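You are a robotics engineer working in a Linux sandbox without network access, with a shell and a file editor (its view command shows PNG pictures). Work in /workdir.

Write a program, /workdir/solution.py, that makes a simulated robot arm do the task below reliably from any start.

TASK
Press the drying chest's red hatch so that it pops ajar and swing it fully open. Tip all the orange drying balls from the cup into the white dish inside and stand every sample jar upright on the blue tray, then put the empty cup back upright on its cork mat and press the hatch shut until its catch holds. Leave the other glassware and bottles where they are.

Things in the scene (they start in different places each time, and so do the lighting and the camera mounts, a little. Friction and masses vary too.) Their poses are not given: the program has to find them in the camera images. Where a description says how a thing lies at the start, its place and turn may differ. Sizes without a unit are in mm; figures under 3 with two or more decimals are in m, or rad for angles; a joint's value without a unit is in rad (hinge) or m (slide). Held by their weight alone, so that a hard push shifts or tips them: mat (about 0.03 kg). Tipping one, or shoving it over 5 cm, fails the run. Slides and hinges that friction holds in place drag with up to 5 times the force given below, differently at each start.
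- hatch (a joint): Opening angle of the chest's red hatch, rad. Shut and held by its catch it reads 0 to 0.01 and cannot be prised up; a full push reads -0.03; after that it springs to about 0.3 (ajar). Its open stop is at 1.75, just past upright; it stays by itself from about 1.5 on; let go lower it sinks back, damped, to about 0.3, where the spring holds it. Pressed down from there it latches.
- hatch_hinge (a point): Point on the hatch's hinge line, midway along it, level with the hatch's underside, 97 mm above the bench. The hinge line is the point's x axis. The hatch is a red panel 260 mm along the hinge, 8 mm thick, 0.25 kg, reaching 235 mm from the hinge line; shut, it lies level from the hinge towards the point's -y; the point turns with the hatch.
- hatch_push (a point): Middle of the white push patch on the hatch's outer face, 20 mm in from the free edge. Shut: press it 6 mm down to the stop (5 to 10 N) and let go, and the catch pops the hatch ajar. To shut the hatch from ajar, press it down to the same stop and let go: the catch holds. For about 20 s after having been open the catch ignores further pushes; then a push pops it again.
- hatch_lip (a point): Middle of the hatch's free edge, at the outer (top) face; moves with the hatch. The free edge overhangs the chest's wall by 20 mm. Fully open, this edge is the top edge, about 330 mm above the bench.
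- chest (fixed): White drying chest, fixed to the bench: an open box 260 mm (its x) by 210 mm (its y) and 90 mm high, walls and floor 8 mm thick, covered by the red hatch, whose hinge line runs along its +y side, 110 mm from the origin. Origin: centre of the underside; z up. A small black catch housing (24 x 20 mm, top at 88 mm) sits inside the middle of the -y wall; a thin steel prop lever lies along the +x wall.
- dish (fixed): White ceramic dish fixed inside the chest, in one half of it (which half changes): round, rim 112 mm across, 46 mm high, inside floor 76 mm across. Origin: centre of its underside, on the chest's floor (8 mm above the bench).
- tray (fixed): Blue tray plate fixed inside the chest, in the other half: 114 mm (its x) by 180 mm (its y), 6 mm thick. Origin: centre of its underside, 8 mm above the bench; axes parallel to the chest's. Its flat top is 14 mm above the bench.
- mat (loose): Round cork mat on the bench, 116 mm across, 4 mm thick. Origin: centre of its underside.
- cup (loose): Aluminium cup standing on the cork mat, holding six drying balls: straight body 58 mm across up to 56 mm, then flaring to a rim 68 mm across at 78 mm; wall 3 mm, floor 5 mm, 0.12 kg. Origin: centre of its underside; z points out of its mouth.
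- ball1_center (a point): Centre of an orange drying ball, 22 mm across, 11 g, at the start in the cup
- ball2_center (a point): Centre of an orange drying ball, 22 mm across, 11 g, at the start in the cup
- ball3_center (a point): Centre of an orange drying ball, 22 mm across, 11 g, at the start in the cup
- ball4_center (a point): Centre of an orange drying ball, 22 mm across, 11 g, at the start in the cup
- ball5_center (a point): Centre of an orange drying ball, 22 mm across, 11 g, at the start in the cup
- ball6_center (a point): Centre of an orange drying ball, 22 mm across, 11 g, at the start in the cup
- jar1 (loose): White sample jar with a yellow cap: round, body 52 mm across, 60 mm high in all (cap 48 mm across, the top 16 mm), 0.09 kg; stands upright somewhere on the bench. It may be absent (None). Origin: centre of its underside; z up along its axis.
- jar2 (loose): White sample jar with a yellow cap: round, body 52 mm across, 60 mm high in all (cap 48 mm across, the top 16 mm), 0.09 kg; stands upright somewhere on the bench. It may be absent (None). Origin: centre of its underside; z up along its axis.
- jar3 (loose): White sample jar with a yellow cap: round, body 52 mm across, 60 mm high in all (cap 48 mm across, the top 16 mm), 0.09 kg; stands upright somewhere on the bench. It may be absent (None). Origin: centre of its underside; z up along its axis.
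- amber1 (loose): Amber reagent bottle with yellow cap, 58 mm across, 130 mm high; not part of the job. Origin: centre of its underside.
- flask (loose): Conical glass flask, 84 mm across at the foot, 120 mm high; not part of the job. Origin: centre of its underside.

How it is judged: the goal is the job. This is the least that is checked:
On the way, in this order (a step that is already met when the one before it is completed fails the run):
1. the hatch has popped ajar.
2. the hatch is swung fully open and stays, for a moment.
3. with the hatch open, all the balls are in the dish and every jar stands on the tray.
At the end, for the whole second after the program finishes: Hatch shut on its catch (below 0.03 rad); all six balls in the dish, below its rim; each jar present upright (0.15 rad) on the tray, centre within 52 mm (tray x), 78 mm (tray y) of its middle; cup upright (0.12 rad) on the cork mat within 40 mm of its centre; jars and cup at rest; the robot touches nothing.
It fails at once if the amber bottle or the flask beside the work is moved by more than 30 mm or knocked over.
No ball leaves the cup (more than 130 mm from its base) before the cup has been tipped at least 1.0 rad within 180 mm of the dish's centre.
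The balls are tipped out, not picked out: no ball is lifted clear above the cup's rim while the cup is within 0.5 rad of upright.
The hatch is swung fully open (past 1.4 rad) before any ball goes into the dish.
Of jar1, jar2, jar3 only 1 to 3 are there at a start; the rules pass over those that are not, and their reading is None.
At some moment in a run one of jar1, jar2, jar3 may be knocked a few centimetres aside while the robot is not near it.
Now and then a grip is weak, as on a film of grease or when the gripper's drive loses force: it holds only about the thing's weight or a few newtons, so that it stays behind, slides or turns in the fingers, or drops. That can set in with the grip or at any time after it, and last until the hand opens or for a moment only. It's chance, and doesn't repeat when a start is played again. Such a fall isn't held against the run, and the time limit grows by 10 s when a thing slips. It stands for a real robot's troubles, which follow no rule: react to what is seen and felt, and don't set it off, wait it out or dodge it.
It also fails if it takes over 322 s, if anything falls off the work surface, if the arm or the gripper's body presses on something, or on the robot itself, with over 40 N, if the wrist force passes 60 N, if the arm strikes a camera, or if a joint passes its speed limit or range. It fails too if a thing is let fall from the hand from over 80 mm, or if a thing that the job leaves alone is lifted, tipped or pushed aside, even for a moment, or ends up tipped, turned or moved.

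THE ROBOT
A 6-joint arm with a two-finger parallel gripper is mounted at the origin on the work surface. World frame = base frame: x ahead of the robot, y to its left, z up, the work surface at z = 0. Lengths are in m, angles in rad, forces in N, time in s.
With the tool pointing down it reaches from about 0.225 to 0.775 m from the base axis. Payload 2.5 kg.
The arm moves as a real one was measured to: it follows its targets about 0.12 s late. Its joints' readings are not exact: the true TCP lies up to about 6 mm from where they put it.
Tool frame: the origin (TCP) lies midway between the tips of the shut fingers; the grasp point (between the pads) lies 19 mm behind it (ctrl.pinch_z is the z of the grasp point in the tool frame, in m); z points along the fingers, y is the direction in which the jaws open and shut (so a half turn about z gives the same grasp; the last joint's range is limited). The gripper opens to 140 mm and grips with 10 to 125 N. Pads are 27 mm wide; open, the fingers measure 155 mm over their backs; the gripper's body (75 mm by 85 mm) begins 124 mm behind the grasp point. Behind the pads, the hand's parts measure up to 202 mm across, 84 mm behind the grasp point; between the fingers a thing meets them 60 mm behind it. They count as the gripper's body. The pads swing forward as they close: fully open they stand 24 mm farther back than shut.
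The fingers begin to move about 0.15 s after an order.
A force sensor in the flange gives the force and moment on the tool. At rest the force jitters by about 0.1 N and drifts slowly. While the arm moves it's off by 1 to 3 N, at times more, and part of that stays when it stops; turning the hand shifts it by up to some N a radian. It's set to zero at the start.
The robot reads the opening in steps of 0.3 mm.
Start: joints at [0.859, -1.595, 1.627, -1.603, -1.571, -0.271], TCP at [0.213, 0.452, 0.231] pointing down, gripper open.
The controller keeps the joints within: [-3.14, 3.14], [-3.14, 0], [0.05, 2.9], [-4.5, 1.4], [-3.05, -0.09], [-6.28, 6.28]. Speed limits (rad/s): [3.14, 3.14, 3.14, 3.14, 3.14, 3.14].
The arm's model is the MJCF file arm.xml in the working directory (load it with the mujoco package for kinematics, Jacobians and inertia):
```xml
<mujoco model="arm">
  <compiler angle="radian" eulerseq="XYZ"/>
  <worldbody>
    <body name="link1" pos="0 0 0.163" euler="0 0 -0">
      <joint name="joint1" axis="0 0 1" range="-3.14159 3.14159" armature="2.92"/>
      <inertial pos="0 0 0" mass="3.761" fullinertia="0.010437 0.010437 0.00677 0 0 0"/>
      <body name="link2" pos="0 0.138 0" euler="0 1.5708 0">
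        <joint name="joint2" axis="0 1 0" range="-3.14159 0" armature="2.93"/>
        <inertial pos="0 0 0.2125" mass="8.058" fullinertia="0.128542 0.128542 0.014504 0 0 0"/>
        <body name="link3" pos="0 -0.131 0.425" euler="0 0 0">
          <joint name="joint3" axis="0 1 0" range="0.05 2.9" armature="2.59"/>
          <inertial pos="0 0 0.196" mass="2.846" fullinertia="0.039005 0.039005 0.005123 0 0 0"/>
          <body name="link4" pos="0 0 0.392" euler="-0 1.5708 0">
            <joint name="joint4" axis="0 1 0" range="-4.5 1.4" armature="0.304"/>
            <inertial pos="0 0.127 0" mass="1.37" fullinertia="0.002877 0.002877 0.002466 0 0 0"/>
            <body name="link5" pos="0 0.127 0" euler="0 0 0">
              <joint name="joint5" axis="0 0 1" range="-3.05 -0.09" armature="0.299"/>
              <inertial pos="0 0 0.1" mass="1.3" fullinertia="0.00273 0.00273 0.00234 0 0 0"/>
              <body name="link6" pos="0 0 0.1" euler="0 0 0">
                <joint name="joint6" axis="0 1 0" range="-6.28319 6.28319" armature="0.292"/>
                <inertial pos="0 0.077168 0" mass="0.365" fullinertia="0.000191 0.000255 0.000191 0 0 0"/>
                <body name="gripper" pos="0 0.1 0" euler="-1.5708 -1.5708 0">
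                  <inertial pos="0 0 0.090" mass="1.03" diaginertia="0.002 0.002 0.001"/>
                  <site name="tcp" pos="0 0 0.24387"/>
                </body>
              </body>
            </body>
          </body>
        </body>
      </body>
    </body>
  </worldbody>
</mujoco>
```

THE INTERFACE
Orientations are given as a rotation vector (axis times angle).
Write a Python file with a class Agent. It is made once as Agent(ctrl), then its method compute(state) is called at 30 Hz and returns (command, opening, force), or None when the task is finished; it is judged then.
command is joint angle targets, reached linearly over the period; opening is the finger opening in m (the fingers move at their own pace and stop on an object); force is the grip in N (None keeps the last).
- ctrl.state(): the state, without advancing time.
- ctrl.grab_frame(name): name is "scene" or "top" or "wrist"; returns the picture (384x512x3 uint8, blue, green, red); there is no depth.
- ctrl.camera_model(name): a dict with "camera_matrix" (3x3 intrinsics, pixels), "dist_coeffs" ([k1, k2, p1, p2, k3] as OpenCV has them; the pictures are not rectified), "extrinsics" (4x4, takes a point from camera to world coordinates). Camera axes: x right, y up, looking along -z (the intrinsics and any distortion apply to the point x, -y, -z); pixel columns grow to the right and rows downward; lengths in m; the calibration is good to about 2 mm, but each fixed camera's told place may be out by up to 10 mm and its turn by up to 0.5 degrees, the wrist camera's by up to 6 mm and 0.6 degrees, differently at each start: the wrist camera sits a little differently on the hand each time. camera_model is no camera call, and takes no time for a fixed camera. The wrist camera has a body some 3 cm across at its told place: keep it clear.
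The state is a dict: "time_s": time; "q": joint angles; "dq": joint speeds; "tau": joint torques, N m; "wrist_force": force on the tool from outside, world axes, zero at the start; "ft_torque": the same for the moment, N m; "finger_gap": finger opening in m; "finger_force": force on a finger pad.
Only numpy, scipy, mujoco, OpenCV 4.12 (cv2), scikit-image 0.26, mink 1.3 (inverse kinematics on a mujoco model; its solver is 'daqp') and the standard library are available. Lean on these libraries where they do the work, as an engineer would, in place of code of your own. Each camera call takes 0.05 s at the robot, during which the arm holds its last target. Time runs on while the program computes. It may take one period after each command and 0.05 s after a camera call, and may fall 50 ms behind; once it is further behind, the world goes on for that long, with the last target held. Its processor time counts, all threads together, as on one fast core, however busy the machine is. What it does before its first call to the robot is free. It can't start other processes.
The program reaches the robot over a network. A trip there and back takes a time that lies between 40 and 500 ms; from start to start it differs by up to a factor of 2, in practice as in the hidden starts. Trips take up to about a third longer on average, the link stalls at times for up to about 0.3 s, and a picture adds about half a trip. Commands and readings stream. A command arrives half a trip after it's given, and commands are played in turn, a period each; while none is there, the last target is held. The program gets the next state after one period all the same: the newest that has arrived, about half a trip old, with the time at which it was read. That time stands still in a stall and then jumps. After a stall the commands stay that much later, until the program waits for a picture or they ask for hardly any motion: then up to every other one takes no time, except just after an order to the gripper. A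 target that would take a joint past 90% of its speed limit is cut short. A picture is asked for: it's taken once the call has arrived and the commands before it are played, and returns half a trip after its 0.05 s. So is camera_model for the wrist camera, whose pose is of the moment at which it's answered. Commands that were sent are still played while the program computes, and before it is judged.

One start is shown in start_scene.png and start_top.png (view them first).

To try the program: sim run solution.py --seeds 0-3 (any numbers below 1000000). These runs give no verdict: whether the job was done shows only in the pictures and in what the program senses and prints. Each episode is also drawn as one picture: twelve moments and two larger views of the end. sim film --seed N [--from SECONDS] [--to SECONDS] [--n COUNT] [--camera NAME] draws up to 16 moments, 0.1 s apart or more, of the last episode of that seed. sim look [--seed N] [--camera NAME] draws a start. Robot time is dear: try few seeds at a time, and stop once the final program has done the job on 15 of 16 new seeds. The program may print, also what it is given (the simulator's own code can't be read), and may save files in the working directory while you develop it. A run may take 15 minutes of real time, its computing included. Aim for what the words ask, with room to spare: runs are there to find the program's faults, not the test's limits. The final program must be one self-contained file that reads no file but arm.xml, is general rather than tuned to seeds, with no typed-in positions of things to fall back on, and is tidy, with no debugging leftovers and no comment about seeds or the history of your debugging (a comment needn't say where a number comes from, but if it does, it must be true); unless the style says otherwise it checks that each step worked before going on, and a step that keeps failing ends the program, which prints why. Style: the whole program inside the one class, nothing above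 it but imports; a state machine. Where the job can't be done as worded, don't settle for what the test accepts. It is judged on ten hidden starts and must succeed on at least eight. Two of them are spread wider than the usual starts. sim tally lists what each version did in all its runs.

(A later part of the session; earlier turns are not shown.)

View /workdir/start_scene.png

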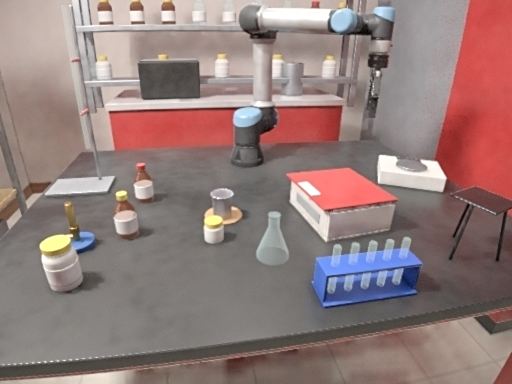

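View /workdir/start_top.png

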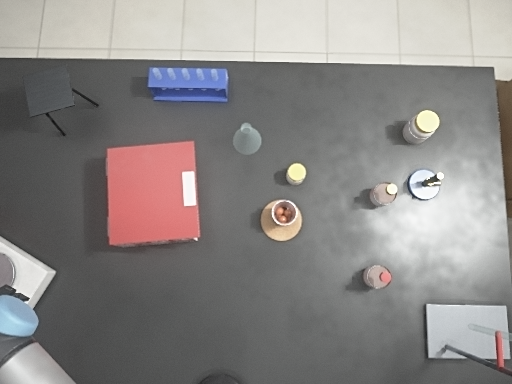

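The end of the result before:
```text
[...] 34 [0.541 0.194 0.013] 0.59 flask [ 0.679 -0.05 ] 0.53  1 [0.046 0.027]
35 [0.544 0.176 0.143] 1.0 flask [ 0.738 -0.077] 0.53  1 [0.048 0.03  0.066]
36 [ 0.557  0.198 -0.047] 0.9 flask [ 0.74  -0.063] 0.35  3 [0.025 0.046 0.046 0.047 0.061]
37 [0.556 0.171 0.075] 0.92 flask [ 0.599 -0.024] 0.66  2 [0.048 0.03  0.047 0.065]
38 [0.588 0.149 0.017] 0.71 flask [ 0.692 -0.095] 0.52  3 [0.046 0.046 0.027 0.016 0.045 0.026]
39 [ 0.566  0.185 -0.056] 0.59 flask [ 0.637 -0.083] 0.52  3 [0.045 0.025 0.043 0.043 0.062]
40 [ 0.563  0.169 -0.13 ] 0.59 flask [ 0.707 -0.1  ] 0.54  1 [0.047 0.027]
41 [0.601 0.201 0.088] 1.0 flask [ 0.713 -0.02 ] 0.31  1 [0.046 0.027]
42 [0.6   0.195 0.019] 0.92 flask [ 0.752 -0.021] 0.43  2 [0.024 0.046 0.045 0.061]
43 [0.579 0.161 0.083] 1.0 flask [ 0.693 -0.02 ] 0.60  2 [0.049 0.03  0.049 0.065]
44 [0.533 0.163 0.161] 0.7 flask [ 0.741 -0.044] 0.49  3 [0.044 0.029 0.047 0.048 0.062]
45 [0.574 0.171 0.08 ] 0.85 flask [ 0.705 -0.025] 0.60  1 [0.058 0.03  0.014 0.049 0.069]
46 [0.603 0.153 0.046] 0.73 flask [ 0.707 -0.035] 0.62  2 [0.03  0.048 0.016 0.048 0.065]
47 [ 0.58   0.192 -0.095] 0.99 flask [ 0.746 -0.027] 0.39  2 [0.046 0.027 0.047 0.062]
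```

```bash
cd /workdir; cat > dev/tail.py <<'E'

import pickle,os,time
_Base=Agent
class Agent(_Base):
    def __init__(s,ctrl):
        super().__init__(ctrl); s.shots=[]; s.log=[]; s.name='start'; s.said=[]
    def say(s,t):
        super().say(t); s.said.append((s.state['time_s'],t))
    def make_view(s,name,image,model,pose):
        s.shots.append(dict(t=s.state['time_s'],name=name,image=image,model=model,pose=pose,q=s.q.copy(),hand=s.pose.copy(),phase=s.running.__name__,gap=s.state['finger_gap']))
        return super().make_view(name,image,model,pose)
    def fit_hatch(s,v,free_mount):
        r=super().fit_hatch(v,free_mount); print('   fit',r[0].round(4),(r[1][:3,3]*1000).round(1),np.degrees(Rotation.from_matrix(r[1][:3,:3]).as_rotvec()).round(2),round(r[2],2)); return r
    def hatch_angle(s,v):
        r=super().hatch_angle(v); print('   angle',round(r,2),'z_err',round(s.z_error,4)); return r
    def lay_out_slots(s):
        print('   tray',s.to_chest(s.tray).round(4),'dish',s.to_chest(s.dish).round(4)); return super().lay_out_slots()
    def compute(s,st):
        try: r=super().compute(st)
        except Exception:
            import traceback; print(traceback.format_exc()); r=None
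        s.log.append((s.running.__name__,st,s.q.copy(),s.opening))
        if r is None:
            keep={k:v for k,v in vars(s).items() if k in 'chest tray dish mat cup obstacles jars seated slots mount top_fix z_error grip said jar_count'.split()}
            pickle.dump((s.shots,s.log,keep),open(f'/workdir/dev/rec/{time.time():.0f}_{s.chest[0]:.4f}.pkl','wb'))
        return r
E
mkdir -p dev/rec; cat > dev/run.sh <<'E'
cd /workdir; cat solution.py dev/tail.py $2 > dev/rec_solution.py; sim run dev/rec_solution.py --seeds $1
E
cat > dev/sheet.py <<'E'
import sys,pickle,glob,cv2,numpy as np
f=sys.argv[1]; f=sorted(glob.glob('dev/rec/*.pkl'))[int(f)] if f.lstrip('-').isdigit() else glob.glob(f'dev/rec/*{f}*')[-1]
sh,log,keep=pickle.load(open(f,'rb'));print(f,len(sh))
a=int(sys.argv[2]) if len(sys.argv)>2 else 0;b=int(sys.argv[3]) if len(sys.argv)>3 else 99
ims=[]
for i,s in list(enumerate(sh))[a:b]:
    im=s['image'].copy();cv2.putText(im,f"{i} {s['t']:.0f} {s['phase']}",(5,375),0,.7,(0,255,0),2);ims.append(cv2.resize(im,(400,300),interpolation=cv2.INTER_AREA))
while len(ims)%5: ims.append(ims[0]*0)
cv2.imwrite('dev/v.png',np.vstack([np.hstack(ims[i:i+5]) for i in range(0,len(ims),5)]))
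E
time bash dev/run.sh 0; python dev/sheet.py -1
```

View /workdir/dev/v.png

```text
seed 0: ran (54.1 s, 0.23 s of it while the program computed)
  peaks (forces smoothed over 0.04 s; joint_speed as a share of its limit): {'wrist_N': 23.32, 'joint_speed': 0.53}
  printed:
       fit [ 0.5708  0.1812 -0.1516] [0. 0. 0.] [0. 0. 0.] 1.0
       fit [ 0.562   0.1777 -0.1483] [-2.6  4.4 -3. ] [ 0.08 -0.3  -0.49] 1.0
       7.8 s  survey_bench
      12.5 s  flask [ 0.661 -0.091] 0.39 jars [[0.505, -0.246], [0.593, -0.345], [0.715, 0.003]]
      12.5 s  pop_hatch
       angle 0.0 z_err 0.0032
      22.7 s  retrying: the hatch did not pop ajar
      22.7 s  pop_hatch
       angle 0.0 z_err 0.0033
      33.2 s  retrying: the hatch did not pop ajar
      33.2 s  pop_hatch
       angle 0.0 z_err 0.0032
      42.9 s  retrying: the hatch did not pop ajar
      42.9 s  pop_hatch
       angle 0.0 z_err 0.0032
      52.6 s  giving up: the hatch did not pop ajar
seed 0 drawn, picture: /workdir/pics/film_3_0.png
1 run
dev/rec/1799220441_0.5620.pkl 10

real	2m6.422s
user	0m0.049s
sys	0m0.021s
```

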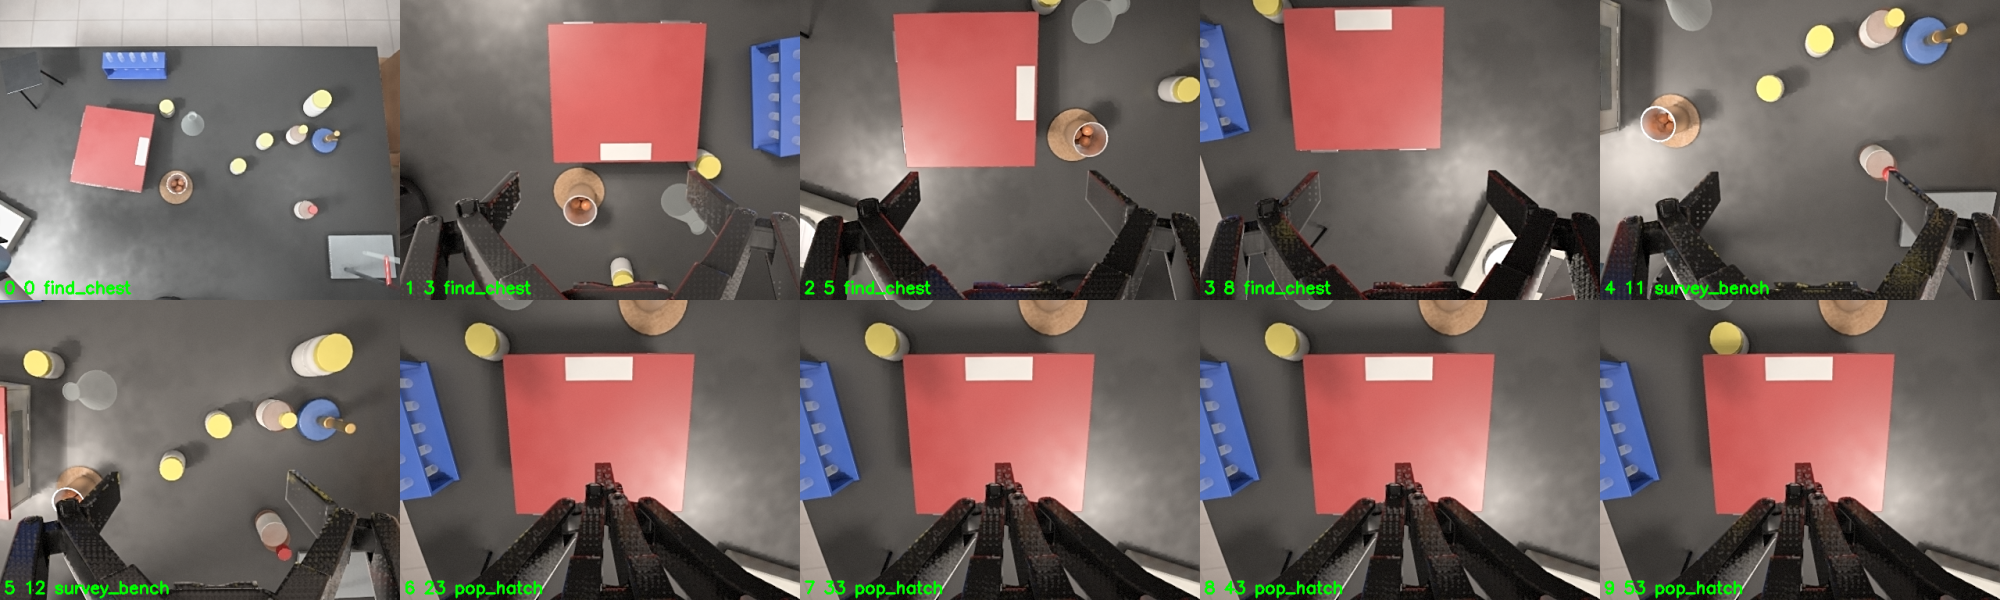

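```bash
cd /workdir; cat > dev/tr.py <<'E'
import sys,pickle,glob,numpy as np,mujoco
np.set_printoptions(precision=4,suppress=True,linewidth=150)
f=sys.argv[1]; f=sorted(glob.glob('dev/rec/*.pkl'))[int(f)] if f.lstrip('-').isdigit() else glob.glob(f'dev/rec/*{f}*')[-1]
sh,log,keep=pickle.load(open(f,'rb'))
m=mujoco.MjModel.from_xml_path('arm.xml');D=mujoco.MjData(m)
def fk(q):
    D.qpos[:]=q;mujoco.mj_kinematics(m,D);return D.site_xpos[0].copy()
for n,st,q,o in [l for l in log if float(sys.argv[2])<=l[1]['time_s']<=float(sys.argv[3])][::int(sys.argv[4])]:
    print(n,round(st['time_s'],2),fk(q)[2].round(4),fk(st['q']),st['wrist_force'].round(1),round(st['finger_gap'],4),round(st['finger_force'],1))
E
python dev/tr.py -1 14.5 21 3
```

```text
pop_hatch 14.5 0.2 [0.5511 0.0329 0.2142] [ 0.7 -8.2  0.7] 0.0 0.0
pop_hatch 14.6 0.2 [0.5487 0.0539 0.2069] [-0.1 -8.3 -0.2] 0.0 0.0
pop_hatch 14.7 0.1996 [0.5472 0.0669 0.2024] [-0.4 -8.9 -0.7] 0.0 0.0
pop_hatch 14.8 0.1965 [0.5466 0.0723 0.2005] [-0.5 -9.6  0. ] 0.0 0.0
pop_hatch 14.86 0.1884 [0.5465 0.0733 0.2002] [ -0.8 -10.   -0.2] 0.0 0.0
pop_hatch 14.97 0.176 [0.5465 0.0738 0.1998] [ -0.6 -10.    0.4] 0.0 0.0
pop_hatch 15.1 0.1618 [0.5465 0.0738 0.1966] [-0.6 -9.2  1.2] 0.0 0.0
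pop_hatch 15.2 0.1474 [0.5467 0.0738 0.1895] [ -0.4 -10.2   0.9] 0.0 0.0
pop_hatch 15.28 0.1335 [0.5467 0.0738 0.1812] [-0.2 -9.8  0.3] 0.0 0.0
pop_hatch 15.4 0.1223 [0.5466 0.0738 0.1644] [-0.5 -9.9  0.6] 0.0 0.0
pop_hatch 15.49 0.116 [0.5466 0.0738 0.1514] [-0.9 -9.9  0.6] 0.0 0.0
pop_hatch 15.6 0.1141 [0.5465 0.0738 0.1364] [ -0.1 -10.3   0.1] 0.0 0.0
pop_hatch 15.69 0.114 [0.5464 0.0738 0.1257] [ -0.  -10.   -0.8] 0.0 0.0
pop_hatch 15.78 0.114 [0.5463 0.0738 0.119 ] [-0.5 -9.4 -0.9] 0.0 0.0
pop_hatch 15.89 0.114 [0.5464 0.0738 0.115 ] [-0.5 -9.6 -0.2] 0.0 0.0
pop_hatch 15.99 0.114 [0.5464 0.0738 0.1142] [-0.8 -9.4  0.2] 0.0 0.0
pop_hatch 16.08 0.114 [0.5464 0.0738 0.114 ] [-0.6 -9.6  0. ] 0.0 0.0
pop_hatch 16.2 0.1137 [0.5465 0.0738 0.114 ] [-0.6 -9.5  0.1] 0.0 0.0
pop_hatch 16.29 0.1129 [0.5465 0.0738 0.114 ] [-0.7 -9.4  0.1] 0.0 0.0
pop_hatch 16.4 0.1124 [0.5465 0.0738 0.114 ] [-0.8 -9.5  0.1] 0.0 0.0
pop_hatch 16.48 0.1122 [0.5465 0.0738 0.1138] [-0.3 -9.5  0.1] 0.0 0.0
pop_hatch 16.57 0.1117 [0.5465 0.0738 0.1133] [-0.5 -9.5 -0. ] 0.0 0.0
pop_hatch 16.68 0.1112 [0.5465 0.0738 0.1128] [-0.5 -9.4  0.2] 0.0 0.0
pop_hatch 16.8 0.1107 [0.5465 0.0738 0.1123] [-0.4 -9.5  0.1] 0.0 0.0
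pop_hatch 16.89 0.1102 [0.5465 0.0738 0.1118] [-0.1 -9.9  0. ] 0.0 0.0
pop_hatch 17.0 0.1097 [0.5465 0.0738 0.1113] [ -0.4 -10.    0.2] 0.0 0.0
pop_hatch 17.08 0.1093 [0.5465 0.0738 0.1109] [-0.3 -9.8  0.6] 0.0 0.0
pop_hatch 17.19 0.1088 [0.5465 0.0738 0.1104] [-0.4 -9.8  0.3] 0.0 0.0
pop_hatch 17.29 0.1083 [0.5465 0.0738 0.1099] [ -0.5 -10.1   0.1] 0.0 0.0
pop_hatch 17.39 0.1078 [0.5465 0.0738 0.1094] [ -0.2 -10.2   0.2] 0.0 0.0
pop_hatch 17.5 0.1073 [0.5465 0.0738 0.1089] [ -1.  -10.3   0.9] -0.0 0.4
pop_hatch 17.6 0.1069 [0.5465 0.0738 0.1085] [ -1.1 -10.4   0.3] -0.0 0.5
pop_hatch 17.68 0.1065 [0.5465 0.0738 0.1081] [ -1.3 -10.3   0.6] -0.0 0.5
pop_hatch 17.8 0.1059 [0.5465 0.0738 0.1075] [-1.1 -9.7  1. ] -0.0 0.5
pop_hatch 17.9 0.1055 [0.5465 0.0738 0.1071] [-1.1 -9.8  0.8] -0.0 0.5
pop_hatch 17.96 0.1053 [0.5465 0.0738 0.1069] [ -1.  -10.1   1. ] -0.0 0.5
pop_hatch 18.07 0.1047 [0.5465 0.0738 0.1063] [ -0.6 -10.    1.3] -0.0 0.5
pop_hatch 18.19 0.1042 [0.5465 0.0737 0.1058] [ -0.9 -10.4   1.1] -0.0 0.5
pop_hatch 18.29 0.1037 [0.5465 0.0737 0.1053] [ -0.6 -10.4   1.1] -0.0 0.5
pop_hatch 18.38 0.1033 [0.5465 0.0737 0.1049] [ -1.  -10.4   1.6] -0.0 0.7
pop_hatch 18.49 0.1031 [0.5465 0.0737 0.1044] [ -1.3 -10.7   3. ] -0.0 1.4
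pop_hatch 18.6 0.1025 [0.5465 0.0737 0.1041] [ -1.9 -10.7   3.8] 0.0 1.6
pop_hatch 18.68 0.1022 [0.5465 0.0737 0.1038] [ -1.9 -10.5   3.6] 0.0 1.6
pop_hatch 18.78 0.1019 [0.5465 0.0737 0.1035] [ -1.9 -10.4   3.7] 0.0 1.7
pop_hatch 18.9 0.1014 [0.5465 0.0737 0.1029] [ -1.5 -10.9   3.2] 0.0 1.7
pop_hatch 19.0 0.1009 [0.5465 0.0737 0.1025] [ -1.7 -11.3   3.4] 0.0 1.7
pop_hatch 19.1 0.1006 [0.5466 0.0737 0.1022] [ -1.9 -10.9   5.4] 0.0 2.6
pop_hatch 19.18 0.1005 [0.5466 0.0737 0.1021] [ -3.7 -10.7   9.1] 0.0 4.5
pop_hatch 19.24 0.1004 [0.5467 0.0737 0.102 ] [ -5.6 -10.7  13.3] 0.0 6.6
pop_hatch 19.4 0.1004 [0.5467 0.0737 0.1018] [ -8.1 -11.3  18.6] 0.0 9.3
pop_hatch 19.49 0.1004 [0.5468 0.0737 0.1018] [ -8.4 -11.2  20.2] 0.0 10.1
pop_hatch 19.59 0.1004 [0.5468 0.0737 0.1017] [ -9.1 -10.9  21.2] 0.0 10.7
pop_hatch 19.7 0.1007 [0.5468 0.0737 0.1017] [ -9.  -10.9  21. ] 0.0 10.7
pop_hatch 19.74 0.1033 [0.5468 0.0737 0.1017] [ -9.2 -11.1  21.4] 0.0 10.7
pop_hatch 19.9 0.1098 [0.5468 0.0737 0.1018] [ -9.2 -10.9  21. ] 0.0 10.5
pop_hatch 19.98 0.12 [0.5467 0.0737 0.1019] [ -7.2 -11.   15.6] 0.0 7.8
pop_hatch 20.07 0.1315 [0.5465 0.0737 0.1028] [ -0.1 -10.   -0.3] -0.0 0.2
pop_hatch 20.18 0.1432 [0.5464 0.0738 0.1078] [-0.3 -9.8 -0.3] 0.0 0.2
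pop_hatch 20.29 0.1549 [0.5464 0.0738 0.1174] [-0.5 -9.6 -0.3] 0.0 0.0
pop_hatch 20.4 0.1665 [0.5465 0.0738 0.1294] [-0.6 -9.6  0.1] 0.0 0.0
pop_hatch 20.5 0.1782 [0.5465 0.0738 0.1409] [ -1.  -10.   -0.5] 0.0 0.0
pop_hatch 20.6 0.1899 [0.5465 0.0738 0.1526] [ 0.2 -9.9 -0.3] 0.0 0.0
pop_hatch 20.69 0.2007 [0.5465 0.0738 0.1633] [ 0.2 -9.6 -0.6] 0.0 0.0
pop_hatch 20.77 0.2087 [0.5465 0.0738 0.173 ] [ -1.1 -10.1  -0.3] 0.0 0.0
pop_hatch 20.9 0.2124 [0.5465 0.0738 0.1876] [-0.6 -9.9 -1.1] 0.0 0.0
pop_hatch 20.96 0.2132 [0.5466 0.0738 0.1941] [ -0.  -10.1   0.3] 0.0 0.0
```

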